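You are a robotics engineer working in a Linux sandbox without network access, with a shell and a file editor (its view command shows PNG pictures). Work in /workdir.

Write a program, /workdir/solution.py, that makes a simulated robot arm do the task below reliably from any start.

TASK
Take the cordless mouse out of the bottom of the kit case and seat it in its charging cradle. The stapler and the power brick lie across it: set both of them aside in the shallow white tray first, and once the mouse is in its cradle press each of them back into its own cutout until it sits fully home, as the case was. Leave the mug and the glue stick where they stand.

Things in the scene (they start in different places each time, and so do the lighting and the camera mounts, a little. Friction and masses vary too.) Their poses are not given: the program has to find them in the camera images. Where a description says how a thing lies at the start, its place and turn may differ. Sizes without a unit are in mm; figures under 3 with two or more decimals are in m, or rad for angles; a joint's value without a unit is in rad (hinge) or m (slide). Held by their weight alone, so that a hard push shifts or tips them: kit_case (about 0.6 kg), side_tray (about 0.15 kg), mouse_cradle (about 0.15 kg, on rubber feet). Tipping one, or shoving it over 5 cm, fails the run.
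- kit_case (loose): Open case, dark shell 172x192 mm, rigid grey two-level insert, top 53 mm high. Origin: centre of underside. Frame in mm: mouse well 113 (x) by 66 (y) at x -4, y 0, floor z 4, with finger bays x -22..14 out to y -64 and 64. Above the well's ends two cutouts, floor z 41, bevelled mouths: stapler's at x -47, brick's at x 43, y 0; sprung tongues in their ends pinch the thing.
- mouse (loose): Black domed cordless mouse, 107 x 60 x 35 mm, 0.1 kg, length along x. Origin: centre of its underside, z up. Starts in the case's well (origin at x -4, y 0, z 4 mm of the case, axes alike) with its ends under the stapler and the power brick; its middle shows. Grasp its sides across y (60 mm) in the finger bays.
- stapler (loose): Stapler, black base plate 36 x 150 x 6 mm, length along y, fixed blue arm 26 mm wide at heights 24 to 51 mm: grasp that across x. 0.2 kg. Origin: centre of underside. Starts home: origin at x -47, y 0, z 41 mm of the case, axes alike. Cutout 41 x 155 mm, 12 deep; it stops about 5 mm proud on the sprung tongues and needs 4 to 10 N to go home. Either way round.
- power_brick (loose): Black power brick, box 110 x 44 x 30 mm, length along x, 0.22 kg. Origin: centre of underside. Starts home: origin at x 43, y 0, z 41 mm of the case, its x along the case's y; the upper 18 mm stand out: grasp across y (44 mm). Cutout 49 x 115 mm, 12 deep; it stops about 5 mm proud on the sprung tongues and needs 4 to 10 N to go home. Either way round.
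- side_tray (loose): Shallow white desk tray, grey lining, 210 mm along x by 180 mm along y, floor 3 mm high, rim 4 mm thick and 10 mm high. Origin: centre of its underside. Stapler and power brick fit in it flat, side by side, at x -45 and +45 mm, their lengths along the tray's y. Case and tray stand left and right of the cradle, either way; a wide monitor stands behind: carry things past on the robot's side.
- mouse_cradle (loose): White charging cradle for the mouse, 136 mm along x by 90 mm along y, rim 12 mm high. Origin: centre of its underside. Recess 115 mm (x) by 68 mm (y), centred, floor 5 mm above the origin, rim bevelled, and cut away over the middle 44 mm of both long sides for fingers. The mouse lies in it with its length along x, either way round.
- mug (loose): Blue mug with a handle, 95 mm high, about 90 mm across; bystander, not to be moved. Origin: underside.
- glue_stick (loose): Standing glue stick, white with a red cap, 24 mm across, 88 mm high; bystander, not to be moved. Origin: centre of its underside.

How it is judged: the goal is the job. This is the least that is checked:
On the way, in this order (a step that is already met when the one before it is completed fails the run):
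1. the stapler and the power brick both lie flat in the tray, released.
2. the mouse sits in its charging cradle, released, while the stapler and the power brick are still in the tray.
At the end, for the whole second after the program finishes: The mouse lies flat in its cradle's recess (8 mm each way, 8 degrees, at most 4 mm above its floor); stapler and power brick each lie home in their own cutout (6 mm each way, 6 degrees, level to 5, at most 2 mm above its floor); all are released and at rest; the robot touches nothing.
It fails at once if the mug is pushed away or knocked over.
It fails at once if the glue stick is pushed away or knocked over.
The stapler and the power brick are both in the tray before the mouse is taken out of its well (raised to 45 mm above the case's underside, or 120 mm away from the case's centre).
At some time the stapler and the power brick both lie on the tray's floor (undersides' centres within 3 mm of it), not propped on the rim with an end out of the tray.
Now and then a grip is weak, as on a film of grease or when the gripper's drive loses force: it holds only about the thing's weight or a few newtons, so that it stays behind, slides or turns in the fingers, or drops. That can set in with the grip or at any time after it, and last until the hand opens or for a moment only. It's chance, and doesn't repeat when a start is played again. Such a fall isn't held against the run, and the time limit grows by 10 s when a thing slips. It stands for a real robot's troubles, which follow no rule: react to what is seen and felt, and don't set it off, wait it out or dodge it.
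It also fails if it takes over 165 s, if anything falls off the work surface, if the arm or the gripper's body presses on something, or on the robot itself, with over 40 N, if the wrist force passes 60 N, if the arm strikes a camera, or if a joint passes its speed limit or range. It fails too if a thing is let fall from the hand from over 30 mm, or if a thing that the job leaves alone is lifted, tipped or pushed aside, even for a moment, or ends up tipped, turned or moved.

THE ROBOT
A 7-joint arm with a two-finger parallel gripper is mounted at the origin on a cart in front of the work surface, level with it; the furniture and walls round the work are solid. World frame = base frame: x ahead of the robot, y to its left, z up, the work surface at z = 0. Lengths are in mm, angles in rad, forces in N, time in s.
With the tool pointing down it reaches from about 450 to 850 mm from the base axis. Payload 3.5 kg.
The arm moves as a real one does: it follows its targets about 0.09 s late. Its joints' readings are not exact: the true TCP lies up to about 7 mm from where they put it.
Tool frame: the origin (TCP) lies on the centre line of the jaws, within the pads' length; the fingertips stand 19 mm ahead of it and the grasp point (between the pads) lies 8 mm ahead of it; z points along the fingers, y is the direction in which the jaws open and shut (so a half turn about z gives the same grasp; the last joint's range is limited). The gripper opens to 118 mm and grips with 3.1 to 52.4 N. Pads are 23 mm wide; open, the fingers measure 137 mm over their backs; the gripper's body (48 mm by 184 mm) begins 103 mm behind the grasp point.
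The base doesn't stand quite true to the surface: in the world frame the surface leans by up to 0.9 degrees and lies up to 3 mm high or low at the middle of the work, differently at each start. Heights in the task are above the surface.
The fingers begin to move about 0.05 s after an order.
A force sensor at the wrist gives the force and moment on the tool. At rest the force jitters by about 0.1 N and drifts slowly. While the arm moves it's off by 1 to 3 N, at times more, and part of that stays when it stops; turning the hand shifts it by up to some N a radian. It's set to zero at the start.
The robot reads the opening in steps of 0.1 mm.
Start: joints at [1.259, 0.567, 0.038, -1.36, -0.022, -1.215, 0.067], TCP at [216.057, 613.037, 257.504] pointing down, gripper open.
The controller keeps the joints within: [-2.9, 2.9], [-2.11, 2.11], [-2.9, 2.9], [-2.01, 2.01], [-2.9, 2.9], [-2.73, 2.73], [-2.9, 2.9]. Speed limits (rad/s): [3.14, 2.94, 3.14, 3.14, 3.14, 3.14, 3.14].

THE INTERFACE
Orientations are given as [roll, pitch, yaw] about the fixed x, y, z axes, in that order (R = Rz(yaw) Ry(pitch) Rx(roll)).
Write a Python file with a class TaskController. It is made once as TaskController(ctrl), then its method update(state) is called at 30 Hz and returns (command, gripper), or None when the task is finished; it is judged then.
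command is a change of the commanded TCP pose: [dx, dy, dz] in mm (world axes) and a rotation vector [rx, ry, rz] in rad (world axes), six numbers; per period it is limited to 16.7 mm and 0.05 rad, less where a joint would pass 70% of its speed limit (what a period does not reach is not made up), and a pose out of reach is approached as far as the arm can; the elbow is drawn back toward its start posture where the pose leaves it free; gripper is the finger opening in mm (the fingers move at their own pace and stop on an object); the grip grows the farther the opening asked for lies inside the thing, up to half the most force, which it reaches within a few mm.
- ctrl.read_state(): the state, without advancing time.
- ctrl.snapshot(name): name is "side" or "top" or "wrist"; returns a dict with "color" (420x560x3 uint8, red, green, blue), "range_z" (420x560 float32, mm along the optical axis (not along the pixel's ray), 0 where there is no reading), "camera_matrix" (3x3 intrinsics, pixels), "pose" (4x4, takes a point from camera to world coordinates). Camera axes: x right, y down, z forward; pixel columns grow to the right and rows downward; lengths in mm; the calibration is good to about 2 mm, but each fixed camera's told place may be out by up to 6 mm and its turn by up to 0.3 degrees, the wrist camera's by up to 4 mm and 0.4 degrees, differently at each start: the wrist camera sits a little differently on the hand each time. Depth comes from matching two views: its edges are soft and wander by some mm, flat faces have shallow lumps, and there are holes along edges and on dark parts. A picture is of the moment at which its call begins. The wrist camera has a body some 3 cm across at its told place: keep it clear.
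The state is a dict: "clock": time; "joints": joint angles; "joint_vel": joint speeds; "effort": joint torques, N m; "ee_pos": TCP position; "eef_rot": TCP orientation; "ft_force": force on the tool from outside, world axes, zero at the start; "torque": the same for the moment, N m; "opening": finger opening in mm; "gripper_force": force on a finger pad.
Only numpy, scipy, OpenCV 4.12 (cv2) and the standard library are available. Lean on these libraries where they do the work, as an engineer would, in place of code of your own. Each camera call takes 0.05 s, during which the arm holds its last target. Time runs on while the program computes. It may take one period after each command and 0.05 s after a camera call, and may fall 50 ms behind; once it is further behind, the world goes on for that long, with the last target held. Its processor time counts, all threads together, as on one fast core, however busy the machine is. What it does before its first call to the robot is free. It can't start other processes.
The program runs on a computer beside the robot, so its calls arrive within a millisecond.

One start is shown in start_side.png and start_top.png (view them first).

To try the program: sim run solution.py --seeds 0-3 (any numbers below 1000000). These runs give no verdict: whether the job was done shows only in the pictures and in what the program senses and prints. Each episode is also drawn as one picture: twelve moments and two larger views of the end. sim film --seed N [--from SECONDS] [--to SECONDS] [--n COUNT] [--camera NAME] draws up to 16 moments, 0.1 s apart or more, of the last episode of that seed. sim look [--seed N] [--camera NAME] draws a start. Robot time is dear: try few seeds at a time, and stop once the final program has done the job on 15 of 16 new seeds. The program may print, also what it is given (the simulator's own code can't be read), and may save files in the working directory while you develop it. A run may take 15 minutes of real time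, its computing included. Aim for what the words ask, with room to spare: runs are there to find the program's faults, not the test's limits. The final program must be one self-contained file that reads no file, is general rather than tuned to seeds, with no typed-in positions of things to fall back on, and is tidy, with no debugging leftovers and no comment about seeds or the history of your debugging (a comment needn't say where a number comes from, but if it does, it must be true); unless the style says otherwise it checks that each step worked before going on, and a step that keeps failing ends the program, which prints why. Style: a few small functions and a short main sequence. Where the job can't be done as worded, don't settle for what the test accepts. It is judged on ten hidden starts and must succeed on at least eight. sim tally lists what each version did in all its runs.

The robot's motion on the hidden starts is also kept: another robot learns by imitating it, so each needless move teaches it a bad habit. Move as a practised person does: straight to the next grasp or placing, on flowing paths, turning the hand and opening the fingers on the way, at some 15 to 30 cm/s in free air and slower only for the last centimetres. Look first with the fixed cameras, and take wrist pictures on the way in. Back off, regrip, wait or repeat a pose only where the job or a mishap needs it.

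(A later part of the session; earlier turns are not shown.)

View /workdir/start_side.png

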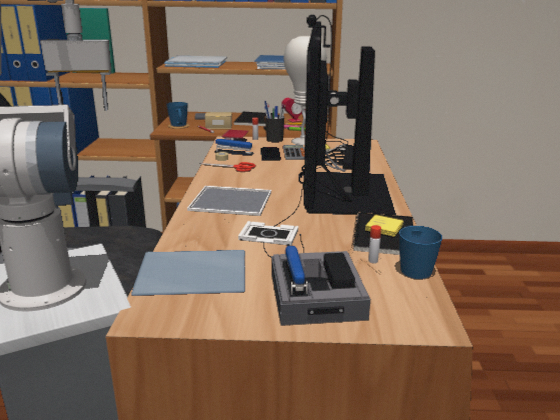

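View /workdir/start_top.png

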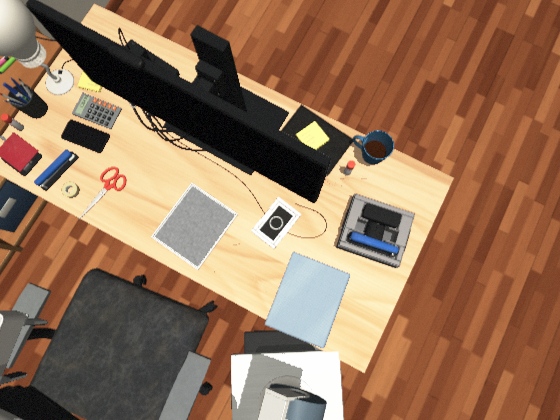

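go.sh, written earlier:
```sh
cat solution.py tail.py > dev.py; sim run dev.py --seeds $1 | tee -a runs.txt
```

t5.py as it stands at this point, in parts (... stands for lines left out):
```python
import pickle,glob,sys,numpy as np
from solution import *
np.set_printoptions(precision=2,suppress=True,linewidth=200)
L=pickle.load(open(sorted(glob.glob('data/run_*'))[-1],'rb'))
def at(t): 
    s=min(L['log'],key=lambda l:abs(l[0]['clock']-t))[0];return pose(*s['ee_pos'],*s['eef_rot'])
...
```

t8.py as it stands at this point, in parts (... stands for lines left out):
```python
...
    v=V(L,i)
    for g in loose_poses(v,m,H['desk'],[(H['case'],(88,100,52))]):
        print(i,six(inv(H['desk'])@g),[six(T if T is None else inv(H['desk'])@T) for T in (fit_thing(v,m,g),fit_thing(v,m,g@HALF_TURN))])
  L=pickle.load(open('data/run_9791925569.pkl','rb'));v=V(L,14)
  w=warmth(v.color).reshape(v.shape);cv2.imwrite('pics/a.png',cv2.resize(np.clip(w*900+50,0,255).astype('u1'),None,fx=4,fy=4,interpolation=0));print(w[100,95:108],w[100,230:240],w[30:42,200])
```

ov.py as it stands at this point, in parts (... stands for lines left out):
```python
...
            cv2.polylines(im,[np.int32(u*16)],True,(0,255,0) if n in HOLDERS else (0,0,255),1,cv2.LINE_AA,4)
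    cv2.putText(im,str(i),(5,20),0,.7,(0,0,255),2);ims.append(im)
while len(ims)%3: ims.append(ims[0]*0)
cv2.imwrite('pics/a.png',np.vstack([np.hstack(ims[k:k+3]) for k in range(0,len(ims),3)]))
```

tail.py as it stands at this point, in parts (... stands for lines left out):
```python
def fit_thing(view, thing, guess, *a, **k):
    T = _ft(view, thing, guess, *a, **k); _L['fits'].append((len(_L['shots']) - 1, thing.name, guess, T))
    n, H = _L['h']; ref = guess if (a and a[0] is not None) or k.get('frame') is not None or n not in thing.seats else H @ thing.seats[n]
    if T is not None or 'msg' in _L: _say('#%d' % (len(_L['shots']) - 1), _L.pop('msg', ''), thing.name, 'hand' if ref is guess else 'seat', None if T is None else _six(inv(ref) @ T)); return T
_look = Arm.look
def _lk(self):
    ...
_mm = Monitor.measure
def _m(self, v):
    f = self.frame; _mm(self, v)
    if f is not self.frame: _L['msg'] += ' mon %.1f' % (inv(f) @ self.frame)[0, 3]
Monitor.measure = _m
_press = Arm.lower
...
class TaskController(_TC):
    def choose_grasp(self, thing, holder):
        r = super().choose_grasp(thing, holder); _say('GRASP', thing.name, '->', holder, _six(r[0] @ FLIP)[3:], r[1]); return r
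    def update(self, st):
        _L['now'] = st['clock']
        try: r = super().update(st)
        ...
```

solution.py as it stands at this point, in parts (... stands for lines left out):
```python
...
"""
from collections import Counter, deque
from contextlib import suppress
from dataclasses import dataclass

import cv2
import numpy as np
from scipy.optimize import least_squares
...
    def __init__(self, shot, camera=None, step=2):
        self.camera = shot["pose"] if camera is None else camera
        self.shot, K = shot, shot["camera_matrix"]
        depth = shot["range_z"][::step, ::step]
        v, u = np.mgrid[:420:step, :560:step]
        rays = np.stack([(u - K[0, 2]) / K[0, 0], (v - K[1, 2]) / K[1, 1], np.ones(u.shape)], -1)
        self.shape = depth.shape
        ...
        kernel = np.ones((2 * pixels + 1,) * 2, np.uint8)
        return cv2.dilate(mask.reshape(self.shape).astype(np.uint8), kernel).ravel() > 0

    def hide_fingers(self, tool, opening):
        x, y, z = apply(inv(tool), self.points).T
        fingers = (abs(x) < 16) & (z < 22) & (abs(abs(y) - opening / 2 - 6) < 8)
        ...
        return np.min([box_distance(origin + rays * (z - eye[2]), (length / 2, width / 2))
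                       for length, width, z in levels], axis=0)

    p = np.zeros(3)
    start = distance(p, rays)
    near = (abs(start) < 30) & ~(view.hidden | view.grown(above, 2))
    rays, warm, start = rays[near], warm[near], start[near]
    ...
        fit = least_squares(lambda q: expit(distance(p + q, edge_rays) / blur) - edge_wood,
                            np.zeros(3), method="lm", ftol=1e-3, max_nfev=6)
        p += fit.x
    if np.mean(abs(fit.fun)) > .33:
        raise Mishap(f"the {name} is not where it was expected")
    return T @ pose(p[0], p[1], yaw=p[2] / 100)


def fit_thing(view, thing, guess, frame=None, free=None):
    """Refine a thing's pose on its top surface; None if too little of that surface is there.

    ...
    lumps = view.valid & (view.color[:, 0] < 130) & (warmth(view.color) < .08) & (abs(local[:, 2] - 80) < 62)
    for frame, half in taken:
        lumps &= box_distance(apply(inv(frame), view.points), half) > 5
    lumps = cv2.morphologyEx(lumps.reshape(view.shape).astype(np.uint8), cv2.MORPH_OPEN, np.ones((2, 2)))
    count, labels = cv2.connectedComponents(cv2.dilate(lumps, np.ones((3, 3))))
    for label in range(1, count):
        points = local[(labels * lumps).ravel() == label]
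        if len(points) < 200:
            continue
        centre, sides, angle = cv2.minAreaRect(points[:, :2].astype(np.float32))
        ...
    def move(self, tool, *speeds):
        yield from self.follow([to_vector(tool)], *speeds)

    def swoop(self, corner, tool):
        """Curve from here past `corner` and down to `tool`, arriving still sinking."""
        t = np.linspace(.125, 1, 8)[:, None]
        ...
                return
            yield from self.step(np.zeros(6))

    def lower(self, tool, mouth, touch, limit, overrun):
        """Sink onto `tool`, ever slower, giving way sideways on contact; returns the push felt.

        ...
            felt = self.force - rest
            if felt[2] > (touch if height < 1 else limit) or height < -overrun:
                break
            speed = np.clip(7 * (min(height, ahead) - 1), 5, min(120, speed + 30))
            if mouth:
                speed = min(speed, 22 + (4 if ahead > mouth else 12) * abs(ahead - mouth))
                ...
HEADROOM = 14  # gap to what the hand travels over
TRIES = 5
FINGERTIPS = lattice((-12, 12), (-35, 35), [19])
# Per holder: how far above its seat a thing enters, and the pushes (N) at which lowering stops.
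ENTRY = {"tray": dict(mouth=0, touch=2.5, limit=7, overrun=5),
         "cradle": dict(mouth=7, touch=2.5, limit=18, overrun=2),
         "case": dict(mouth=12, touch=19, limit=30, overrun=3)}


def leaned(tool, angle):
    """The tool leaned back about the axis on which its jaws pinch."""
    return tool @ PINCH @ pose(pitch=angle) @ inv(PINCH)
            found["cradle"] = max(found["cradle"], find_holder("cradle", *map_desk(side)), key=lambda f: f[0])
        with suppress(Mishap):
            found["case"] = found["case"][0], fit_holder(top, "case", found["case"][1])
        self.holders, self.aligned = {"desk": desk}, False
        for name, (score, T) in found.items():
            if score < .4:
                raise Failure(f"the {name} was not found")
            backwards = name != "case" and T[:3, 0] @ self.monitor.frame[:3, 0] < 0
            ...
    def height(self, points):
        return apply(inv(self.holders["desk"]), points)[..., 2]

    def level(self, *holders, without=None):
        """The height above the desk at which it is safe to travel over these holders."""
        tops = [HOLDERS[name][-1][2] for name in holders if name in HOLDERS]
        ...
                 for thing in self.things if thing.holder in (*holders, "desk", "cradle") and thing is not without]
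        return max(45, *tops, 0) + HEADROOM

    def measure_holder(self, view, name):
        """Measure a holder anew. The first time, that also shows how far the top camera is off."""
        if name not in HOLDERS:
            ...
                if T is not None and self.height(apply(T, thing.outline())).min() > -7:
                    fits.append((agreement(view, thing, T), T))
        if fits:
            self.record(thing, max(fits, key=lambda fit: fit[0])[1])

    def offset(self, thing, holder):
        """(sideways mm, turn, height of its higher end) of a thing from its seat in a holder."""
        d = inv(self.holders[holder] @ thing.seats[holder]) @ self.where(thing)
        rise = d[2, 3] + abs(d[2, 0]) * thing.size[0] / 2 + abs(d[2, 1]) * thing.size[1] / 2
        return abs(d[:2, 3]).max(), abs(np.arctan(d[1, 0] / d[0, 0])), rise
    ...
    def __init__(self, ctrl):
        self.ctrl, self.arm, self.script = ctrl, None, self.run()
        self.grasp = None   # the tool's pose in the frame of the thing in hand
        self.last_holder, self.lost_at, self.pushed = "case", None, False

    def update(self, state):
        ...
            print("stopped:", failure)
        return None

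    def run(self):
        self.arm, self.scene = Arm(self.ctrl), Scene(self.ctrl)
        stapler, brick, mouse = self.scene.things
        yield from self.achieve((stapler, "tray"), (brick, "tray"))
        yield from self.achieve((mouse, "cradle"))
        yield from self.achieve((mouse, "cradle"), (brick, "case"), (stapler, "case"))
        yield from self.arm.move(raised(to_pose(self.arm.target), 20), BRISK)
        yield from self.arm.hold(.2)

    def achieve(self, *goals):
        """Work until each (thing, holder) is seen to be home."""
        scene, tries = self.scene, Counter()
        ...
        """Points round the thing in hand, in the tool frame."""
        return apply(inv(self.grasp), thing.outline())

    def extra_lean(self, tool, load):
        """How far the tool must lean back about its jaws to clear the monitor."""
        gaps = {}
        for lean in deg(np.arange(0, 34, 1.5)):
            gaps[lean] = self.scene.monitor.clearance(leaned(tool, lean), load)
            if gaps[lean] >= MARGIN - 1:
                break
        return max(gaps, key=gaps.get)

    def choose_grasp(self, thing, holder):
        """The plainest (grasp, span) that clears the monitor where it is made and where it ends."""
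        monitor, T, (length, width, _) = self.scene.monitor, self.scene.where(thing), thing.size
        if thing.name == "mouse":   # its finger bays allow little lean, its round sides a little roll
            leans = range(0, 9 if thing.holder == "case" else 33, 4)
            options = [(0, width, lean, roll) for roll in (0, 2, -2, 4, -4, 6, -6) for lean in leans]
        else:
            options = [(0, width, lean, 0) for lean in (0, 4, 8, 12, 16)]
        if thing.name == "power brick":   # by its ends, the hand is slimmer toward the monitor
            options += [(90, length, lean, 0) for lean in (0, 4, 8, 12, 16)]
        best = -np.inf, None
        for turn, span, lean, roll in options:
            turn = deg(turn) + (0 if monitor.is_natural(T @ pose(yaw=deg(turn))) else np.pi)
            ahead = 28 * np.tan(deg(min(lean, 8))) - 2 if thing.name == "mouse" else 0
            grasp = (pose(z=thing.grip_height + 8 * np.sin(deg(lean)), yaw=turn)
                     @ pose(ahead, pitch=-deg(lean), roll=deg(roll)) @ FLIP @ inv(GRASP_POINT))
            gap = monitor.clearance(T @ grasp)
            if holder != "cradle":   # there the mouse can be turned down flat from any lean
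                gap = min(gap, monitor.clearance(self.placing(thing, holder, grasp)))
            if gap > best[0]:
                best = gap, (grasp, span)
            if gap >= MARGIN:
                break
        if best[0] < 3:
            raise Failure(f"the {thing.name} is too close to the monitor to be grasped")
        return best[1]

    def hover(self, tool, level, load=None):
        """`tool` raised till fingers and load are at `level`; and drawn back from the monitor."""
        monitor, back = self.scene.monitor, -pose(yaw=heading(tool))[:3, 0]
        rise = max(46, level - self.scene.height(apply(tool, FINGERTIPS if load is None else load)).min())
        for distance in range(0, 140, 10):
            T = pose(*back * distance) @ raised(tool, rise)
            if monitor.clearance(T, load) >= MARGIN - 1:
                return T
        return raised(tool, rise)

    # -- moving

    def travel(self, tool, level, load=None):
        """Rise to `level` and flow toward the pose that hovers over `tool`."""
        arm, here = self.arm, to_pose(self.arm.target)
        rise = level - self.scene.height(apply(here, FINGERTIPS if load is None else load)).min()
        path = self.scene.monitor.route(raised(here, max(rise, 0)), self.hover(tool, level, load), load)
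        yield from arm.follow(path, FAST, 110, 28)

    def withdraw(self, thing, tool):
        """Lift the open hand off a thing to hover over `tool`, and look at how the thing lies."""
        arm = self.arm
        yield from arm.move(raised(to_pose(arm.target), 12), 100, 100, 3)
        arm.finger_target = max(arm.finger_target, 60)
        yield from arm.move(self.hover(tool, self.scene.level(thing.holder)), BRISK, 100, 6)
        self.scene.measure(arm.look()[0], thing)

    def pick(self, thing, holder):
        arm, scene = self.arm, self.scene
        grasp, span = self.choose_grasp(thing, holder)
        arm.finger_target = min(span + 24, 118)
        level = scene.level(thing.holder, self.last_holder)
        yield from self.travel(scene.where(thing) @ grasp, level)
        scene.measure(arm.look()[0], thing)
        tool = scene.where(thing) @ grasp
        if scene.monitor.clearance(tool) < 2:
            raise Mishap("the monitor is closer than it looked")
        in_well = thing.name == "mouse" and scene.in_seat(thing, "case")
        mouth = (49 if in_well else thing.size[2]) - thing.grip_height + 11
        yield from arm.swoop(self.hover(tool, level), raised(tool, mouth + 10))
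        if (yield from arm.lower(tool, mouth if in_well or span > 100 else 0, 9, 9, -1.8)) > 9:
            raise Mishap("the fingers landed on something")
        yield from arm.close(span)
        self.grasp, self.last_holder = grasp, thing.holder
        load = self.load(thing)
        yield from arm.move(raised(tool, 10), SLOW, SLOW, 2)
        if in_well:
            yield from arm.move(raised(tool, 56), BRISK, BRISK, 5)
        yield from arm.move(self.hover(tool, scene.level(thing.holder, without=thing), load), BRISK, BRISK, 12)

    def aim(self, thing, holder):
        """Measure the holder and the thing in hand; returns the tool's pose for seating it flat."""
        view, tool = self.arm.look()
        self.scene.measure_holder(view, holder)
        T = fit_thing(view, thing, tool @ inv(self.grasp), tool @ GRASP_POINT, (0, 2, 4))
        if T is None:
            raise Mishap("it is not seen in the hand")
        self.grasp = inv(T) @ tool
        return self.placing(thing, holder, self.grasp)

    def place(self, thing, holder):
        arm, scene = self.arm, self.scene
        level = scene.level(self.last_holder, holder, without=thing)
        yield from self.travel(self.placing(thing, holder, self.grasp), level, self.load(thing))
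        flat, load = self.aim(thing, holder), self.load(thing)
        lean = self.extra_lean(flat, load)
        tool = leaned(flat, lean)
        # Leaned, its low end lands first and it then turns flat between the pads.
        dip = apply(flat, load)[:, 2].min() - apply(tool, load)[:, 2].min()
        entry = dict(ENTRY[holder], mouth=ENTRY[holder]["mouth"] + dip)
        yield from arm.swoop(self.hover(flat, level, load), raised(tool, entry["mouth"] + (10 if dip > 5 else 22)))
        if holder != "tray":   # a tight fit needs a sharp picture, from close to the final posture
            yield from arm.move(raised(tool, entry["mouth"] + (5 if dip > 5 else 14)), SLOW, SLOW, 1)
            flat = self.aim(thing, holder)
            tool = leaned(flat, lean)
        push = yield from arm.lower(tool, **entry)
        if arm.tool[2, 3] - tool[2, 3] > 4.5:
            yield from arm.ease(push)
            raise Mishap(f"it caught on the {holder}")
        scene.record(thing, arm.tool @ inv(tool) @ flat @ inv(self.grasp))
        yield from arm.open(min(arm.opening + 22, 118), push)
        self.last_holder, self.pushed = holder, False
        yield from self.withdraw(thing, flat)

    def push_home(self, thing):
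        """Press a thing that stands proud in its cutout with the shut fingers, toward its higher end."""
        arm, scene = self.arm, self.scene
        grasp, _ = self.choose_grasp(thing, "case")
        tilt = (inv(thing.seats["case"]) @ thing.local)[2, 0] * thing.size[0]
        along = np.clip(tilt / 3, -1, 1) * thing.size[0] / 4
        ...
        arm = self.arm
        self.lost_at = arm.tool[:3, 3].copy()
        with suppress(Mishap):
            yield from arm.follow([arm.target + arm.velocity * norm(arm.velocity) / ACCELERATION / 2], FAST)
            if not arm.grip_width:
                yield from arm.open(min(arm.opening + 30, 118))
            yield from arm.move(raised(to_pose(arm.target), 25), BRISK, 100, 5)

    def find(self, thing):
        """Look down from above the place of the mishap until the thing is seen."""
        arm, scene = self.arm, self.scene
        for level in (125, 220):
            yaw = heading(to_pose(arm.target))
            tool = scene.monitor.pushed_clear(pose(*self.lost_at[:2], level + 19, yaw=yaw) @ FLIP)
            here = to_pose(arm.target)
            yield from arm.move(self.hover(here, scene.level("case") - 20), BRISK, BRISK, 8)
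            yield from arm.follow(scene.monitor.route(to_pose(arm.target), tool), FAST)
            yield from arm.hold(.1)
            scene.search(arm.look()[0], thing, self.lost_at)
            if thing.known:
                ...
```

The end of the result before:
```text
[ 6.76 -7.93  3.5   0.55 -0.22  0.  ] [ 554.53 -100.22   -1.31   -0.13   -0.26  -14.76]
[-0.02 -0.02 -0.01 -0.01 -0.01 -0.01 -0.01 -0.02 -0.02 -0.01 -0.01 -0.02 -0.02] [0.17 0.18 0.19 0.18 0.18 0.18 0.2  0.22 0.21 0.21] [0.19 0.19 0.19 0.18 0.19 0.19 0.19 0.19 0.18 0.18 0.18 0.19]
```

```bash
cd /workdir; python3 - <<'E'
s=open('solution.py').read()
def rep(a,b):
    global s
    assert s.count(a)==1,(s.count(a),a)
    s=s.replace(a,b)
rep('''    lumps = cv2.morphologyEx(lumps.reshape(view.shape).astype(np.uint8), cv2.MORPH_OPEN, np.ones((2, 2)))
    count, labels = cv2.connectedComponents(cv2.dilate(lumps, np.ones((3, 3))))
    for label in range(1, count):
        points = local[(labels * lumps).ravel() == label]
''','''    mask = cv2.medianBlur(lumps.reshape(view.shape).astype(np.uint8), 5)
    count, labels = cv2.connectedComponents(mask)
    for label in range(1, count):
        points = local[lumps & (labels.ravel() == label)]
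''')
rep('''    if np.mean(abs(fit.fun)) > .33:
''' if '> .33' in s else '''    if np.mean(abs(fit.fun)) > .53:
''','''    final = distance(p, rays)
    border = (abs(final) > 2) & (abs(final) < 7)
    if DBG is not None: DBG.append((name, np.mean(abs(fit.fun)), np.mean(abs(wood - (final > 0))[border])))
    if np.mean(abs(wood - (final > 0))[border]) > .25:
''')
rep("CELL = 4\n","DBG = None\nCELL = 4\n")
open('solution.py','w').write(s)
E
python3 t8.py; cat > t9.py <<'E'
from t8 import *
import solution
solution.DBG=D=[]
for f in sorted(glob.glob('data/run_*')):
    L=pickle.load(open(f,'rb'))
    for i,n,g,T in L['fits']:
        if n in HOLDERS and i>=0: fit_holder(V(L,i),n,g)
for n in HOLDERS: a=np.array([d[1:] for d in D if d[0]==n]);print(n,len(a),np.percentile(a,[50,90,100],axis=0).T)
L=pickle.load(open('data/run_9791925569.pkl','rb'));T=fit_holder(V(L,14),'case',L['holders']['case']);print(D[-1],six(inv(L['holders']['case'])@T))
L['fits'].append((14,'case',T,T));pickle.dump(L,open('/tmp/x.pkl','wb'))
E
python3 t9.py; python3 ov.py /tmp/x.pkl 14;  python3 -c "
import cv2;cv2.imwrite('pics/a.png',cv2.resize(cv2.imread('pics/a.png')[50:400,40:400],None,fx=3,fy=3,interpolation=0))"
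```

View /workdir/pics/a.png

```text
[ 6.76 -7.93  3.5   0.55 -0.22  0.  ] [ 554.53 -100.22   -1.31   -0.13   -0.26  -14.76]
8 [ 496.62 -243.47   13.87    0.     -0.44   69.  ] [None, None]
8 [404.75 -93.7   -0.47   0.    -1.47 141.47] [array([402.45, -94.54,   0.55,   0.06,  -1.47, 139.19]), array([405.2 , -96.65,   0.32,  -0.05,   1.47, -40.67])]
9 [ 544.88 -299.11   -0.12    0.      0.23   56.86] [None, None]
9 [ 481.28 -274.7    16.54    0.      1.91   59.82] [None, None]
9 [402.86 -95.56  -0.32   0.    -1.84 137.95] [array([402.18, -95.31,   0.6 ,  -0.07,  -1.84, 140.22]), array([404.65, -97.45,   0.47,   0.07,   1.84, -39.93])]
[-0.02 -0.02 -0.01 -0.01 -0.01 -0.01 -0.01 -0.02 -0.02 -0.01 -0.01 -0.02 -0.02] [0.17 0.18 0.19 0.18 0.18 0.18 0.2  0.22 0.21 0.21] [0.19 0.19 0.19 0.18 0.19 0.19 0.19 0.19 0.18 0.18 0.18 0.19]
case 89 [[0.21 0.24 0.3 ]
 [0.01 0.02 0.07]]
tray 61 [[0.17 0.19 0.22]
 [0.   0.01 0.01]]
cradle 29 [[0.2  0.23 0.25]
 [0.02 0.03 0.04]]
Traceback (most recent call last):
  File "/workdir/t9.py", line 9, in <module>
    L=pickle.load(open('data/run_9791925569.pkl','rb'));T=fit_holder(V(L,14),'case',L['holders']['case']);print(D[-1],six(inv(L['holders']['case'])@T))
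                                                          ~~~~~~~~~~^^^^^^^^^^^^^^^^^^^^^^^^^^^^^^^^^^^^^
  File "/workdir/solution.py", line 295, in fit_holder
    raise Mishap(f"the {name} is not where it was expected")
solution.Mishap: the case is not where it was expected
Traceback (most recent call last):
  File "/workdir/ov.py", line 3, in <module>
    L=pickle.load(open(sys.argv[1],'rb'));TH={t.name:t for t in make_things()};ims=[]
                  ~~~~^^^^^^^^^^^^^^^^^^
FileNotFoundError: [Errno 2] No such file or directory: '/tmp/x.pkl'
```

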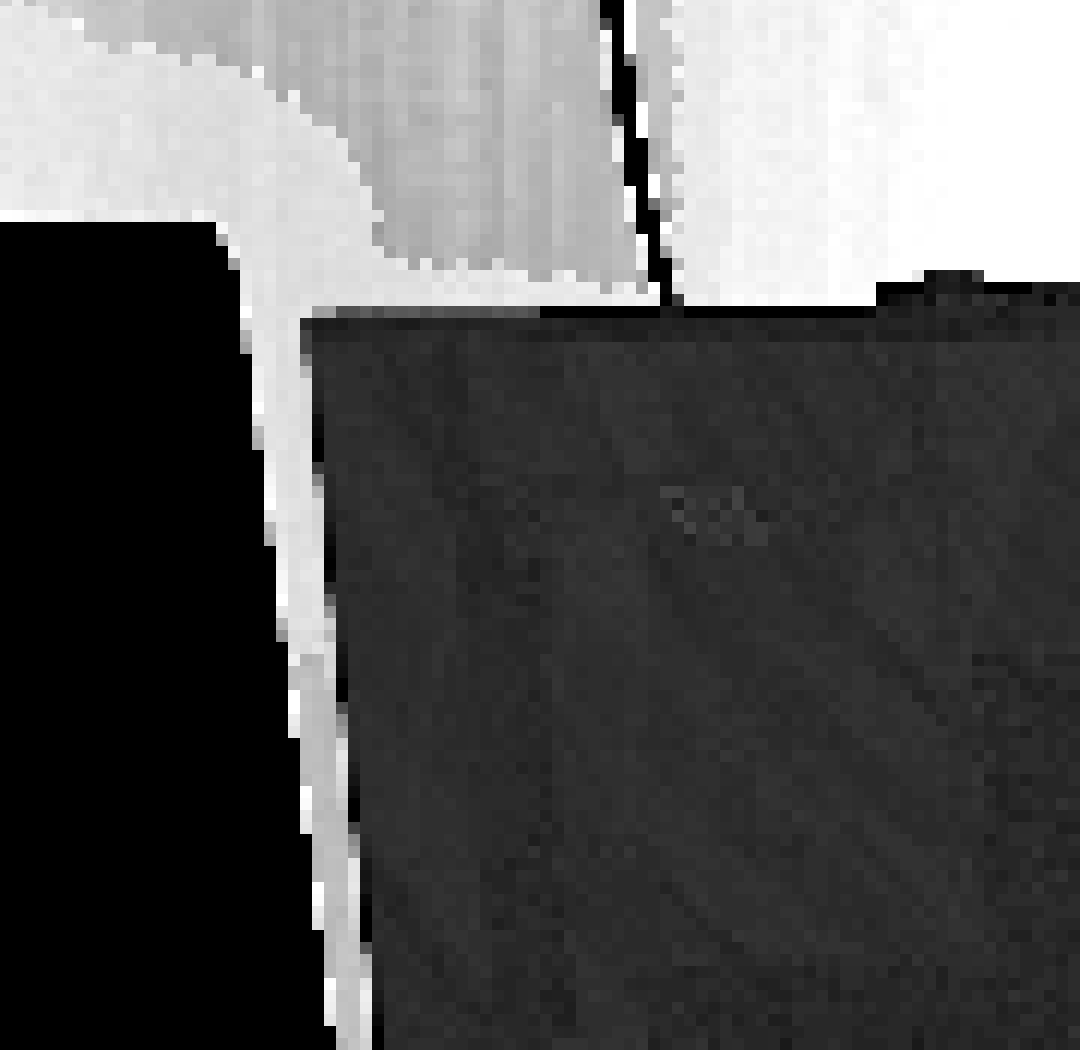

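```bash
cd /workdir; python3 - <<'E'
s=open('solution.py').read()
def rep(a,b):
    global s
    assert s.count(a)==1,(s.count(a),a)
    s=s.replace(a,b)
a=s.index("    p = np.zeros(3)\n    start = distance");b=s.index("def fit_thing")
s=s[:a]+'''    def align(blurs):
        """(share of the border that disagrees, shift) after fitting ever sharper edges."""
        p = np.zeros(3)
        for blur in blurs:
            edge = np.flatnonzero(abs(distance(p, rays)) < 4 * blur)
            edge = edge[::len(edge) // 900 + 1]
            edge_rays, wanted = rays[edge], outside[edge]
            if len(edge) < 30:
                return 1, p
            p = p + least_squares(lambda q: expit(distance(p + q, edge_rays) / blur) - wanted,
                                  np.zeros(3), method="lm", ftol=1e-3, max_nfev=6).x
        final = distance(p, rays)
        return np.mean(abs(outside - (final > 0))[abs(abs(final) - 4) < 2.5]), p

    start = distance(np.zeros(3), rays)
    near = (abs(start) < 30) & ~(view.hidden | view.grown(above, 2))
    rays, warm, start = rays[near], warm[near], start[near]
    if min(np.sum(start < -8), np.sum(start > 8)) < 100:
        raise Mishap(f"the {name} is not in view")
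    grey, wood = np.median(warm[start < -8]), np.percentile(warm[start > 8], 75)
    tint = (warm - grey) / max(wood - grey, .05)
    outside = np.clip(np.maximum(3 * tint - .8, -6 * tint - 1.5), 0, 1)   # wood, or a blue folder
    misfit, p = align((2.5, .7))
    if misfit > .08:
        misfit, p = min((misfit, p), align((7, 2.5, .7)), key=lambda result: result[0])
    if DBG is not None: DBG.append((name, misfit, misfit))
    if not misfit < .25:
        raise Mishap(f"the {name} is not where it was expected")
    return T @ pose(p[0], p[1], yaw=p[2] / 100)


'''+s[b:]
a=s.index("    def level(self");b=s.index("    def measure_holder")
s=s[:a]+'''    def level(self, carried=None):
        """The height above the desk at which it is safe to travel."""
        tops = [self.height(apply(self.where(thing), thing.outline())).max()
                for thing in self.things if thing is not carried]
        return max(HOLDERS["case"][-1][2], *tops) + HEADROOM

'''+s[b:]
rep('''        if fits:
            self.record(thing, max(fits, key=lambda fit: fit[0])[1])
''','''        if fits:
            self.record(thing, max(fits, key=lambda fit: fit[0])[1])
            points = view.points[view.valid & ~view.grown(view.steep(), 1)]
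            self.clutter = points[norm(points - self.where(thing)[:3, 3], axis=1) < 110]
''')
rep('''    def hide_fingers(''','''    def steep(self):
        """Where the depth jumps, and points float between a near and a far surface."""
        depth = cv2.medianBlur(self.depth, 3)
        return cv2.morphologyEx(depth, cv2.MORPH_GRADIENT, np.ones((3, 3))).ravel() > 8

    def hide_fingers(''')
rep('''        depth = shot["range_z"][::step, ::step]
''','''        self.depth = depth = np.ascontiguousarray(shot["range_z"][::step, ::step])
''')
rep('''        self.holders, self.aligned = {"desk": desk}, False
''','''        self.holders, self.aligned = {"desk": desk}, False
        self.clutter = np.zeros((0, 3))   # what was seen round a thing that had to be searched for
''')
a=s.index("    def run(self)");b=s.index("    def achieve")
s=s[:a]+'''    def run(self):
        self.arm, self.scene = Arm(self.ctrl), Scene(self.ctrl)
        stapler, brick, mouse = self.scene.things
        yield from self.achieve((stapler, "tray"), (brick, "tray"), (mouse, "cradle"))
        yield from self.achieve((mouse, "cradle"), (brick, "case"), (stapler, "case"))
        yield from self.arm.stop()
        yield from self.arm.hold(.2)

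'''+s[b:]
rep('''    def swoop(self''','''    def stop(self):
        yield from self.follow([self.target + self.velocity * norm(self.velocity) / ACCELERATION / 1.5], FAST)

    def swoop(self''')
a=s.index("    def extra_lean");b=s.index("    def aim(self")
s=s[:a]+'''    def extra_lean(self, tool, load):
        """The least turn about the jaws that leaves the hand fairly upright and clear of the monitor."""
        gaps = {}
        for lean in deg(sorted(np.arange(-90, 91, 1.5), key=abs)):
            T = leaned(tool, lean)
            if -deg(12) < np.arcsin(T[2, 0]) < deg(34):
                gaps[lean] = self.scene.monitor.clearance(T, load)
                if gaps[lean] >= MARGIN - 1:
                    break
        if max(gaps.values(), default=0) < 2:
            raise Failure("the hand cannot get there without striking the monitor")
        return max(gaps, key=gaps.get)

    def grasps(self, thing):
        """(grasp, span, opening) for each way to take a thing, the plainest first."""
        length, width, _ = thing.size
        ways, leans, rolls, shifts = [(0, width)], range(0, 17, 4), [0], (0, 15, -15, 28, -28)
        if thing.name == "power brick":   # taken by its ends, the hand is slimmer toward the monitor
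            ways.append((np.pi / 2, length))
        if thing.name == "mouse":   # its finger bays allow little lean, its round sides a little roll
            leans, rolls = range(0, 9 if thing.holder == "case" else 33, 4), (0, 2, -2, 4, -4, 6, -6)
            shifts = (0,) if thing.holder == "case" else (0, 12, -12)
        tilts = sorted(product(leans, rolls), key=lambda tilt: tilt[0] + abs(tilt[1]))
        T, monitor = self.scene.where(thing), self.scene.monitor
        for shift, spare, (turn, span), (lean, roll) in product(shifts, (24, 10), ways, deg(tilts)):
            if turn and shift:
                continue
            turn += 0 if monitor.is_natural(T @ pose(yaw=turn)) else np.pi
            shift += 28 * np.tan(min(lean, .14)) - 2 if thing.name == "mouse" else 0
            grasp = pose(z=thing.grip_height + 8 * np.sin(lean), yaw=turn) @ pose(shift, pitch=-lean, roll=roll)
            yield grasp @ FLIP @ inv(GRASP_POINT), span, min(span + spare, 118)

    def choose_grasp(self, thing, holder):
        """The first grasp with room for the fingers that clears the monitor at both ends of the move."""
        scene, T, best = self.scene, self.scene.where(thing), (2, None)
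        for grasp, span, opening in self.grasps(thing):
            x, y, z = apply(inv(T @ grasp), scene.clutter).T
            if np.sum((abs(x) < 14) & (abs(y) > span / 2 + 4) & (abs(y) < opening / 2 + 11) & (z < 19.5)) > 12:
                continue
            gap = scene.monitor.clearance(T @ grasp)
            if holder != "cradle":   # there the mouse can be turned down flat from any lean
                gap = min(gap, scene.monitor.clearance(self.placing(thing, holder, grasp)))
            if gap > best[0]:
                best = gap, (grasp, span, opening)
            if gap >= MARGIN:
                break
        if best[1] is None:
            raise Failure(f"there is no room for the hand round the {thing.name}")
        return best[1]

    def hover(self, tool, carried=None, least=46):
        """`tool` raised to the travelling level, by `least` or more, and drawn back from the monitor."""
        scene, load = self.scene, carried and self.load(carried)
        T = raised(tool, max(least, self.shortfall(tool, carried)))
        back = pose(*-10 * pose(yaw=heading(tool))[:3, 0])
        for candidate in accumulate(range(14), lambda nearer, _: back @ nearer, initial=T):
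            if scene.monitor.clearance(candidate, load) >= MARGIN - 1:
                return candidate
        return T

    def shortfall(self, tool, carried):
        """How far the fingertips, or the thing carried, are below the travelling level."""
        lowest = self.scene.height(apply(tool, self.load(carried) if carried else FINGERTIPS)).min()
        return self.scene.level(carried) - lowest

    # -- moving

    def travel(self, goal, carried=None):
        """Rise to the travelling level and flow toward `goal`; returns just short of it, on the move."""
        here = to_pose(self.arm.target)
        start = raised(here, max(self.shortfall(here, carried), 0))
        path = self.scene.monitor.route(start, goal, carried and self.load(carried))
        yield from self.arm.follow(path, FAST, 110, 28)

    def withdraw(self, thing, tool):
        """Lift the open hand off a thing to hover over `tool`, and look at how the thing lies."""
        arm = self.arm
        yield from arm.move(raised(to_pose(arm.target), 12), 100, 100, 3)
        arm.finger_target = max(arm.finger_target, 60)
        yield from arm.move(self.hover(tool), BRISK, 100, 6)
        self.scene.measure(arm.look()[0], thing)

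    def pick(self, thing, holder):
        arm, scene = self.arm, self.scene
        grasp, span, arm.finger_target = self.choose_grasp(thing, holder)
        in_well = thing.name == "mouse" and scene.in_seat(thing, "case")
        astray = not any(scene.in_seat(thing, name) for name in thing.seats)
        mouth = (49 if in_well else thing.size[2]) - thing.grip_height + 11
        tight = in_well or astray or arm.finger_target - span < 20
        least = max(46, mouth + (32 if tight else 16))
        yield from self.travel(self.hover(scene.where(thing) @ grasp, least=least))
        scene.measure(arm.look()[0], thing)
        tool = scene.where(thing) @ grasp
        if scene.monitor.clearance(tool) < 2:
            raise Mishap("the monitor is closer than it looked")
        yield from arm.swoop(self.hover(tool, least=least), raised(tool, mouth + (20 if tight else 8)))
        push = yield from arm.lower(tool, mouth * tight, 9, 9, -1.8, 30 if astray else 120)
        if push > 9:
            yield from arm.ease(push)
            raise Mishap("the fingers landed on something")
        yield from arm.close(span)
        self.grasp, scene.clutter = grasp, scene.clutter[:0]
        yield from arm.move(raised(tool, 10), SLOW, SLOW, 2)
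        if in_well:
            yield from arm.move(raised(tool, 56), BRISK, BRISK, 5)
        yield from arm.move(self.hover(tool, thing, least=20), BRISK, BRISK, 10)

'''+s[b:]
rep('''        T = fit_thing(view, thing, tool @ inv(self.grasp), tool @ GRASP_POINT, (0, 2, 4))
        if T is None:
            raise Mishap("it is not seen in the hand")
''','''        for turn, slide in product((0, 15, -15, 35, -35, 55, -55), (0, 10, 20)):   # it may have slipped
            T = leaned(tool @ pose(z=slide), deg(turn)) @ inv(self.grasp)
            for _ in range(2 if turn or slide else 1):
                T = None if T is None else fit_thing(view, thing, T, tool @ GRASP_POINT, (0, 2, 4))
            if T is not None:
                break
        else:
            raise Mishap("it is not seen in the hand")
''')
rep('''        level = scene.level(self.last_holder, holder, without=thing)
        yield from self.travel(self.placing(thing, holder, self.grasp), level, self.load(thing))
''','''        yield from self.travel(self.hover(self.placing(thing, holder, self.grasp), thing), thing)
''')
rep('''        entry = dict(ENTRY[holder], mouth=ENTRY[holder]["mouth"] + dip)
''','''        mouth, touch, limit, overrun = ENTRY[holder]
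        mouth, limit, run_in = (mouth + dip, max(limit, 18), 10) if dip > 5 else (mouth, limit, 22)
''')
rep('self.hover(flat, level, load), raised(tool, entry["mouth"] + (10 if dip > 5 else 22))','self.hover(flat, thing), raised(tool, mouth + run_in)')
rep('entry["mouth"] + (5 if dip > 5 else 14)','mouth + .6 * run_in')
rep("arm.lower(tool, **entry)","arm.lower(tool, mouth, touch, limit, overrun)")
a=s.index("# Per holder: how far");b=s.index("def leaned")
s=s[:a]+'''# How a thing is lowered into each holder: mouth, touch, limit and overrun of Arm.lower.
ENTRY = {"tray": (0, 2.5, 7, 5), "cradle": (7, 2.5, 18, 2), "case": (12, 19, 30, 3)}


'''+s[b:]
rep("self.last_holder, self.pushed = holder, False","self.pushed = False")
rep('self.last_holder, self.lost_at, self.pushed = "case", None, False','self.lost_at, self.pushed = None, False')
rep("grasp, _ = self.choose_grasp(thing, \"case\")","scene.clutter = scene.clutter[:0]\n        grasp = self.choose_grasp(thing, \"case\")[0]")
rep("def lower(self, tool, mouth, touch, limit, overrun):","def lower(self, tool, mouth, touch, limit, overrun, top_speed=120):")
rep("5, min(120, speed + 30))","5, min(top_speed, speed + 30))")
rep("yield from arm.follow([arm.target + arm.velocity * norm(arm.velocity) / ACCELERATION / 2], FAST)","yield from arm.stop()")
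rep('''            here = to_pose(arm.target)
            yield from arm.move(self.hover(here, scene.level("case") - 20), BRISK, BRISK, 8)
            yield from arm.follow(scene.monitor.route(to_pose(arm.target), tool), FAST)
''','''            yield from self.travel(tool)
            yield from arm.move(tool, BRISK)
''')
rep("from dataclasses import dataclass\n","from dataclasses import dataclass\nfrom itertools import accumulate, product\n")
open('solution.py','w').write(s)
s=open('tail.py').read()
s=s.replace("    def update(self, st):","""    def find(self, thing):
        _L.setdefault('finds', []).append((len(_L['shots']), _pk.dumps(dict(self.scene.holders)), thing.name, self.lost_at)); _L['quiet'] = 1
        yield from super().find(thing)
        _L['quiet'] = 0; _say('FOUND', thing.name, thing.holder, _six(thing.local))
    def update(self, st):""").replace("    if T is not None or 'msg' in _L:","    if not _L.get('quiet') and (T is not None or 'msg' in _L):").replace("_L['msg'] += ","_L['msg'] = _L.get('msg', '') + ")
open('tail.py','w').write(s)
E
python3 t9.py; sh go.sh 17,34,1,2
```

```text
case 89 [[0.01 0.02 0.05]
 [0.01 0.02 0.05]]
tray 61 [[0.   0.01 0.01]
 [0.   0.01 0.01]]
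cradle 29 [[0.01 0.03 0.03]
 [0.01 0.03 0.03]]
('case', np.float32(0.019329915), np.float32(0.019329915)) [-0.4   0.1  -0.12 -0.01 -0.03 -0.02]
seed 17: ran (46.64 s, 0.31 s of it while the program computed)
  peaks (forces smoothed over 0.04 s; joint_speed as a share of its limit): {'wrist_N': 28.22, 'joint_speed': 0.69}
  printed:
    0.0 GRASP stapler -> tray [-0.  0.  0.] 24
    2.3 #0 case d=[ 9.8 -4.7  8.1 -0.9] stapler seat [-0.1  0.7  0.2 -0.  -0.1  0.2]
    3.4 lower lat 0.0 err [1.  0.5 1.8] lean 1 F [ 0.4  1.7 -1.3] 0.9s grip 48.0 0 q36 [-11. -63.]
    6.0 #1 tray d=[-4.9  1.5 -1.   0.1] stapler hand [ 0.5 -0.  -1.3  0.   0.2  0. ]
    7.6 lower lat 0.4 err [-0.3  0.1  0.1] lean 1 F [-0.2  0.7  3.1] 1.0s grip 23.4 26 q36 [-13. -66.]
    8.2 #2 tray d=[ 0.4  0.3 -0.  -0. ] stapler seat [-1.8  0.2  0.1  0.   0.   0. ]
    8.2 GRASP power brick -> tray [-0.  0.  0.] 44
    10.1 #3 case d=[-2.3 -2.3 -0.7  0.3] power brick seat [ 0.2 -0.3  0.2  0.1 -0.1 -0. ]
    11.2 lower lat 0.0 err [-0.1  0.5  1.8] lean 1 F [0.2 0.1 1.8] 0.7s grip 68.0 0 q36 [-16. -72.]
    13.8 #4 tray d=[ 0.3  0.3 -0.1  0.1] power brick hand [ 1.1  0.  -0.7  0.   0.1  0. ]
    15.3 lower lat 0.5 err [-0.   0.3  0.1] lean 1 F [1.2 1.2 9.7] 1.0s grip 43.8 26 q36 [ -9. -79.]
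    15.8 #5 tray d=[ 0.1  0.6 -0.   0.1] power brick seat [-1.1  0.   0.1  0.1 -0.  -0.4]
    15.8 GRASP mouse -> cradle [-0.  0.  0.] 58
    18.5 #6 case d=[-4.5 -3.2 -0.2  0.1] mouse seat [ 2.  -1.2  0.2 -0.   0.  -0.4]
    20.2 lower lat 1.7 err [-0.6  1.   1.8] lean 1 F [ 0.3  0.5 -1.8] 1.5s grip 82.1 0 q36 [-42. -64.]
    22.2 #7 cradle d=[-3.7 12.3 -5.3 -3.6] mouse hand [ 0.3  0.  -0.9 -0.   0.6  0. ]
    23.4 #8 cradle d=[-0.2  3.8 -0.7  0.9] mon -4.5 mouse hand [-0.   0.   0.1  0.  -0.3  0. ]
    24.9 lower lat 1.6 err [-0.1  1.1  1. ] lean 28 F [-1.6  2.  10.4] 1.4s grip 57.3 26 q36 [-86. -61.]
    26.2 #9 cradle d=[-1.5 -1.5 -0.3  0.1] mouse seat [-0.  -0.7  0.5  0.1 -0.  -1. ]
    26.2 GRASP power brick -> case [-0.  0.  0.] 44
    28.0 #10 tray d=[-0.7  0.1 -0.2 -0.1] power brick seat [-0.8  0.2  0.   0.1 -0.1 -0.8]
    28.8 lower lat 0.0 err [0.5 0.3 1. ] lean 1 F [-0.8 -1.4  0.9] 0.5s grip 68.0 0 q36 [-34. -85.]
    31.6 #11 case d=[ 1.7 -1.5  0.2  0.1] power brick hand [-0.1 -0.  -0.2 -0.   0.1  0. ]
    32.0 #12 case d=[-0.4  1.1  0.1 -0. ] power brick hand [ 0.2  0.  -0.  -0.  -0.1 -0. ]
    33.5 lower lat 0.7 err [-0.5 -0.5  0. ] lean 1 F [-2.   2.2 25.3] 1.5s grip 43.8 26 q36 [-21. -71.]
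    34.1 #13 case d=[ 0.2 -0.4  0.   0.1] power brick seat [-0.1 -1.   0.3  0.1 -0.  -0.4]
    34.1 GRASP stapler -> case [-0.  0.  0.] 24
    36.0 #14 tray d=[ 0.4 -1.   0.3 -0.1] stapler seat [-1.4  0.8  0.1  0.   0.   0. ]
    37.2 lower lat 0.0 err [-0.1  0.3  1.8] lean 1 F [ 0.2  0.1 -1.3] 0.9s grip 48.0 0 q36 [-17. -67.]
    40.1 #15 case d=[ 0.8 -0.2  0.2  0.1] stapler hand [ 0.7 -0.  -0.6 -0.   0.1  0. ]
    40.5 #16 case d=[-0.9 -0.5  0.1 -0.2] stapler hand [-0.3  0.  -0.  -0.  -0.  -0. ]
    41.9 lower lat 0.5 err [ 0.1 -0.5  2. ] lean 1 F [-1.2  4.8 30.6] 1.4s grip 23.4 26 q36 [-23. -64.]
    42.4 #17 case d=[-0.1  0.2  0.   0.1] stapler seat [-0.  -0.9  2.4 -0.   1.7 -0.5]
    42.4 GRASP stapler -> case [-0.  0.  0.] 24
    44.6 lower lat 0.7 err [-0.6 -0.4 -3.1] lean 1 F [-2.5  2.9 20.6] 1.7s grip 0.4 11 q36 [-29. -70.]
    45.0 #18 case d=[ 0.8 -1.  -0.   0.1] stapler seat [ 1.1 -1.1  0.3 -0.  -0.  -0. ]
    done
    weak [] [] gaps [491.7  83.4  83.4  83.4  83.4  83.4]
    data/run_85420629.pkl
seed 34: ran (25.8 s, 0.17 s of it while the program computed)
  peaks (forces smoothed over 0.04 s; joint_speed as a share of its limit): {'wrist_N': 17.87, 'joint_speed': 0.31}
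  printed:
    0.0 GRASP stapler -> tray [-0.  0.  0.] 24
    3.5 #0 case d=[ 1.8  4.3  1.4 -0.8] mon -0.4 stapler seat [ 0.6  0.   0.2 -0.   0.  -0. ]
    4.6 lower lat 0.0 err [-0.1  0.2  1.8] lean 0 F [ 0.4  0.6 -1. ] 0.9s grip 48.0 0 q36 [-22. -65.]
    7.3 #1 tray d=[ 3.7 -0.9  1.6 -3.2] stapler hand [ 0.2 -0.  -1.2  0.   0.   0. ]
    8.6 lower lat 0.5 err [-0.5 -0.   0.9] lean 0 F [0.1 0.6 4.6] 0.8s grip 23.4 26 q36 [ -7. -86.]
    9.2 #2 tray d=[-0.5  0.5  0.3 -0.1] stapler seat [-1.5 -0.7  0.3  0.   0.1 -0.1]
    9.2 GRASP power brick -> tray [-0. -4. -0.] 44
    11.6 #3 case d=[-3.5  0.4 -0.3 -0.2] power brick seat [ 0.1 -0.4  0.2 -0.  -0.  -0.3]
    12.6 lower lat 0.0 err [0.1 0.3 1.6] lean 4 F [ 0.7 -0.2  0.2] 0.7s grip 68.0 0 q36 [-10. -76.]
    15.5 #4 tray d=[ 0.3 -0.3 -0.7  0. ] power brick hand [ 0.5  0.  -0.5  0.  -0.  -0. ]
    16.8 lower lat 0.5 err [-0.6  0.1  0.5] lean 4 F [-1.   0.1  6.6] 0.9s grip 43.8 26 q36 [ -3. -87.]
    17.3 #5 tray d=[-0.1  0.4  0.2  0.1] power brick seat [-1.2 -0.6  0.2  0.  -0.1  0.4]
    17.3 GRASP mouse -> cradle [4. 0. 0.] 58
    20.1 #6 case d=[-4.3 -0.3 -0.   0.1] mouse seat [ 1.7 -0.4  0.1 -0.   0.  -0. ]
    21.7 lower lat 1.7 err [0.  0.9 1.8] lean 4 F [-1.6  0.2 -1.7] 1.4s grip 82.1 0 q36 [-29. -64.]
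    mouse: it slipped out of the fingers
    stopped: the mouse was not found lying upright
    weak [22.1] [22.3] gaps [350.   83.4  83.4  83.4  83.3  83.3]
    data/run_58491692.pkl
seed 1: ran (44.35 s, 0.25 s of it while the program computed)
  peaks (forces smoothed over 0.04 s; joint_speed as a share of its limit): {'wrist_N': 23.7, 'joint_speed': 0.47}
  printed:
    0.0 GRASP stapler -> tray [-0.  0.  0.] 24
    2.4 #0 case d=[ 7.9 -9.9  6.2 -0.3] stapler seat [ 1.8 -0.  -0.1 -0.   0.1 -0.1]
    3.6 lower lat 0.0 err [0.  0.3 1.7] lean 0 F [ 0.4  0.5 -2.1] 0.9s grip 48.0 0 q36 [ -3. -78.]
    5.9 #1 tray d=[-4.3  2.2 -0.7 -2.6] stapler hand [-0.1  0.  -1.   0.  -0.  -0. ]
    7.5 lower lat 0.4 err [ 0.1  0.1 -0.3] lean 1 F [-3.   0.5  8.5] 1.1s grip 23.6 26 q36 [-19. -57.]
    8.2 #2 tray d=[ 0.4 -0.  -0.2  0. ] stapler seat [-0.5  0.8 -0.   0.   0.  -0.1]
    8.2 GRASP power brick -> tray [  0.  -4. -90.] 110
    10.2 #3 case d=[-4.  -0.6 -0.3  0.1] mon -5.2 power brick seat [-0.2 -0.5 -0.   0.   0.1  0.3]
    11.5 lower lat 0.3 err [-0.2 -0.1  1.8] lean 3 F [-1.1 -0.7  0. ] 1.0s grip 118.0 0 q36 [-29. -83.]
    13.8 #4 tray d=[-0.7  1.2  0.   0.2] power brick hand [ 0.  -0.4 -1.5 -0.2  0.   0. ]
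    15.3 lower lat 0.4 err [-0.2 -0.3  0.1] lean 3 F [-3.   2.3 11.2] 1.1s grip 109.7 26 q36 [-24. -60.]
    15.8 #5 tray d=[ 0.2  0.2  0.1 -0.1] power brick seat [-0.8  0.3 -0.1 -0.2  0.1 -0.1]
    15.8 GRASP mouse -> cradle [-0.  0.  0.] 58
    17.7 #6 case d=[ 1.  -0.5  0.   0. ] mouse seat [-0.4  0.   0.1  0.   0.   0.1]
    19.4 lower lat 1.6 err [-0.1  0.1  1.7] lean 0 F [-0.5 -1.  -0.2] 1.5s grip 82.1 0 q36 [-11. -74.]
    21.1 #7 cradle d=[-3.4  3.  -1.3 -0.3] mouse hand [ 0.5 -0.  -0.8  0.   0.6 -0. ]
    21.6 #8 cradle d=[ 0.1 -0.1 -0.2  0.3] mouse hand [ 0.  0.  0.  0. -0. -0.]
    22.8 lower lat 0.7 err [0.2 0.1 0.9] lean 3 F [0.1 0.3 2.7] 1.1s grip 57.5 26 q36 [-20. -52.]
    23.4 #9 cradle d=[-0.1 -0.1  0.1 -0. ] mouse seat [-0.1 -0.2  0.4  0.  -0.  -0.1]
    23.4 GRASP power brick -> case [  0.  -4. -90.] 110
    24.5 #10 tray d=[ 0.3 -0.2 -0.1  0.1] power brick seat [-0.6  0.9 -0.   0.1 -0.  -0.7]
    26.1 lower lat 1.0 err [0.2 0.  1.8] lean 4 F [-0.3 -1.   1.2] 1.3s grip 118.0 0 q36 [-18. -58.]
    28.6 #11 case d=[-0.3  0.5  0.  -0.1] mon 0.2 power brick hand [ 0.  -0.5 -1.2 -0.1  0.   0. ]
    29.0 #12 case d=[-1.9  0.4  0.1 -0.4] mon 0.0 power brick hand [ 0.   0.   0.  -0.1  0.   0. ]
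    30.5 lower lat 0.7 err [ 0.  -0.3 -0.1] lean 3 F [-5.6 -2.3 24.2] 1.5s grip 109.9 26 q36 [-11. -80.]
    31.0 #13 case d=[ 0.6 -0.3 -0.  -0.2] mon 0.1 power brick seat [ 0.3  0.3 -0.   0.1 -0.   0.8]
    31.0 GRASP stapler -> case [-0.  0.  0.] 24
    33.1 #14 tray d=[ 0.1 -1.3  0.3 -0.1] stapler seat [-0.3  0.6 -0.1  0.   0.  -0.2]
    34.2 lower lat 0.0 err [0.  0.3 1.8] lean 1 F [-0.1 -0.9  1.1] 0.8s grip 48.0 0 q36 [-10. -55.]
    36.7 #15 case d=[ 2.3 -1.7 -0.1  0.6] stapler hand [ 0.6 -0.  -1.4 -0.  -0.1 -0. ]
    37.1 #16 case d=[-0.2  0.3  0.  -0. ] stapler hand [ 0.1  0.  -0.  -0.   0.1  0. ]
    39.4 lower lat 1.8 err [-1.7 -0.2 -3.1] lean 0 F [-0.3 -0.3  9.5] 2.2s grip 23.3 26 q36 [ -3. -77.]
    39.9 #17 case d=[-0.2 -0.2  0.1 -0. ] stapler seat [-0.1 -0.2  2.5  0.1  2.  -0. ]
    39.9 GRASP stapler -> case [-0.  0.  0.] 24
    42.2 lower lat 1.3 err [ 0.7  0.3 -3.8] lean 2 F [ 2.3  5.7 20.6] 1.9s grip 0.4 10 q36 [ -5. -83.]
    42.7 #18 case d=[ 0.5  0.3 -0.1 -0. ] stapler seat [ 0.1  0.   0.   0.1  0.  -0.2]
    done
    weak [] [] gaps [433.3  83.4  83.4  83.4  83.4  83.4]
    data/run_96547740.pkl
seed 2: ran (47.15 s, 0.23 s of it while the program computed)
  peaks (forces smoothed over 0.04 s; joint_speed as a share of its limit): {'wrist_N': 20.23, 'joint_speed': 0.29}
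  printed:
    0.0 GRASP stapler -> tray [-0.  0.  0.] 24
    4.0 #0 case d=[ 0.6 -6.8 -0.8 -0.6] stapler seat [ 0.9  0.9  0.4 -0.   0.1 -0. ]
    5.1 lower lat 0.0 err [0.8 0.4 1.8] lean 1 F [ 0.1 -0.9 -0.8] 0.9s grip 48.0 0 q36 [-20. -71.]
    8.1 #1 tray d=[ 2.4  1.  -2.4  1.3] stapler hand [ 3.2 -0.  -2.7  0.  -3.   0. ]
    9.4 lower lat 0.0 err [-0.3  0.1  1. ] lean 2 F [-0.3  2.6 10.4] 0.8s grip 23.4 26 q36 [-10. -81.]
    10.1 #2 tray d=[ 0.1 -0.7  0.5  0. ] stapler seat [-0.6  0.   0.4  0.   0.1 -0.4]
    10.1 GRASP power brick -> tray [-0.  0.  0.] 44
    12.7 #3 case d=[-2.9 -0.  -0.2 -0.8] power brick seat [ 0.9 -0.1  0.4 -0.1 -0.1  0.4]
    13.8 lower lat 0.0 err [-0.2  0.5  1.6] lean 1 F [-0.4 -0.  -0.9] 0.7s grip 68.0 0 q36 [ -9. -82.]
    16.7 #4 tray d=[ 0.   1.3 -0.8 -0. ] power brick hand [ 0.7  0.  -0.6  0.   0.1 -0. ]
    18.1 lower lat 0.4 err [-0.4 -0.1  0.6] lean 1 F [-0.  -0.3 10. ] 0.9s grip 43.8 26 q36 [ -8. -77.]
    18.6 #5 tray d=[-0.4 -0.8  0.3 -0.1] power brick seat [ 0.3 -1.2  0.3  0.1 -0.1  0.4]
    18.6 GRASP mouse -> cradle [-0.  0.  0.] 58
    21.5 #6 case d=[-3.1 -0.3 -0.1  0.4] mouse seat [ 0.2 -0.2  0.2 -0.   0.  -0.6]
    23.0 lower lat 1.9 err [-0.2 -0.3  1.6] lean 0 F [-0.2 -0.1 -1.7] 1.3s grip 82.1 0 q36 [-25. -69.]
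    25.5 #7 cradle d=[-0.1  3.4 -3.  -2.7] mouse hand [2.1 0.  1.2 0.  0.1 0. ]
    26.1 #8 cradle d=[-0.2  0.   0.4 -0.5] mouse hand [-0.1 -0.  -0.  -0.  -0.1  0. ]
    27.2 lower lat 0.6 err [0.  0.  0.7] lean 1 F [-0.3  0.8  6.4] 1.1s grip 58.1 26 q36 [-25. -54.]
    27.8 #9 cradle d=[-0.1 -0.6 -0.1  0.5] mouse seat [ 0.1  0.4  0.7  0.  -0.   1.1]
    27.8 GRASP power brick -> case [-0.  0.  0.] 44
    29.5 #10 tray d=[ 0.7  0.5 -0.1  0.2] power brick seat [-0.3 -1.1  0.3 -0.  -0.1 -0.1]
    30.5 lower lat 0.0 err [ 0.4 -0.5  1.7] lean 1 F [0.5 0.4 1. ] 0.7s grip 68.0 0 q36 [  8. -76.]
    33.8 #11 case d=[ 1.3  0.2  0.1 -0.4] power brick hand [ 0.8  0.  -0.6 -0.   0.  -0. ]
    34.2 #12 case d=[-0.8  0.1 -0.1  0.3] power brick hand [ 0.1  0.  -0.  -0.  -0.1  0. ]
    35.6 lower lat 0.7 err [-0.1  0.2  0.4] lean 0 F [ 1.   5.4 20.4] 1.4s grip 43.8 26 q36 [ -5. -81.]
    36.1 #13 case d=[0.3 0.1 0.  0.1] power brick seat [-0.4  0.4  0.4  0.2  0.  -0.3]
    36.1 GRASP stapler -> case [-0.  0.  0.] 24
    38.8 #14 tray d=[-0.5 -0.2  0.3 -0.2] stapler seat [-1.4 -0.6  0.4  0.   0.1 -0.3]
    39.9 lower lat 0.0 err [-0.1 -0.4  1.8] lean 1 F [-0.5  1.   1.1] 0.8s grip 48.0 0 q36 [ -9. -74.]
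    43.1 #15 case d=[ 0.7 -0.2  0.2 -0.5] stapler hand [ 1.2  0.  -0.5 -0.  -0.1  0. ]
    43.5 #16 case d=[-0.2 -0.1 -0.   0.5] stapler hand [-0.4 -0.   0.   0.   0.1 -0. ]
    44.9 lower lat 0.6 err [0.3 0.5 0.4] lean 1 F [-0.5  3.4 18.8] 1.4s grip 23.4 26 q36 [-15. -70.]
    45.5 #17 case d=[ 0.2  0.1 -0.  -0.1] stapler seat [-0.2  0.6  0.5  0.1  0.  -0.3]
    done
    weak [] [] gaps [416.7  83.4  83.4  83.4  83.4  83.4]
    data/run_94276641.pkl
seed 1 drawn, picture: /workdir/pics/film_85_1.png
seed 2 drawn, picture: /workdir/pics/film_85_2.png
seed 17 drawn, picture: /workdir/pics/film_85_17.png
seed 34 drawn, picture: /workdir/pics/film_85_34.png
4 run
```

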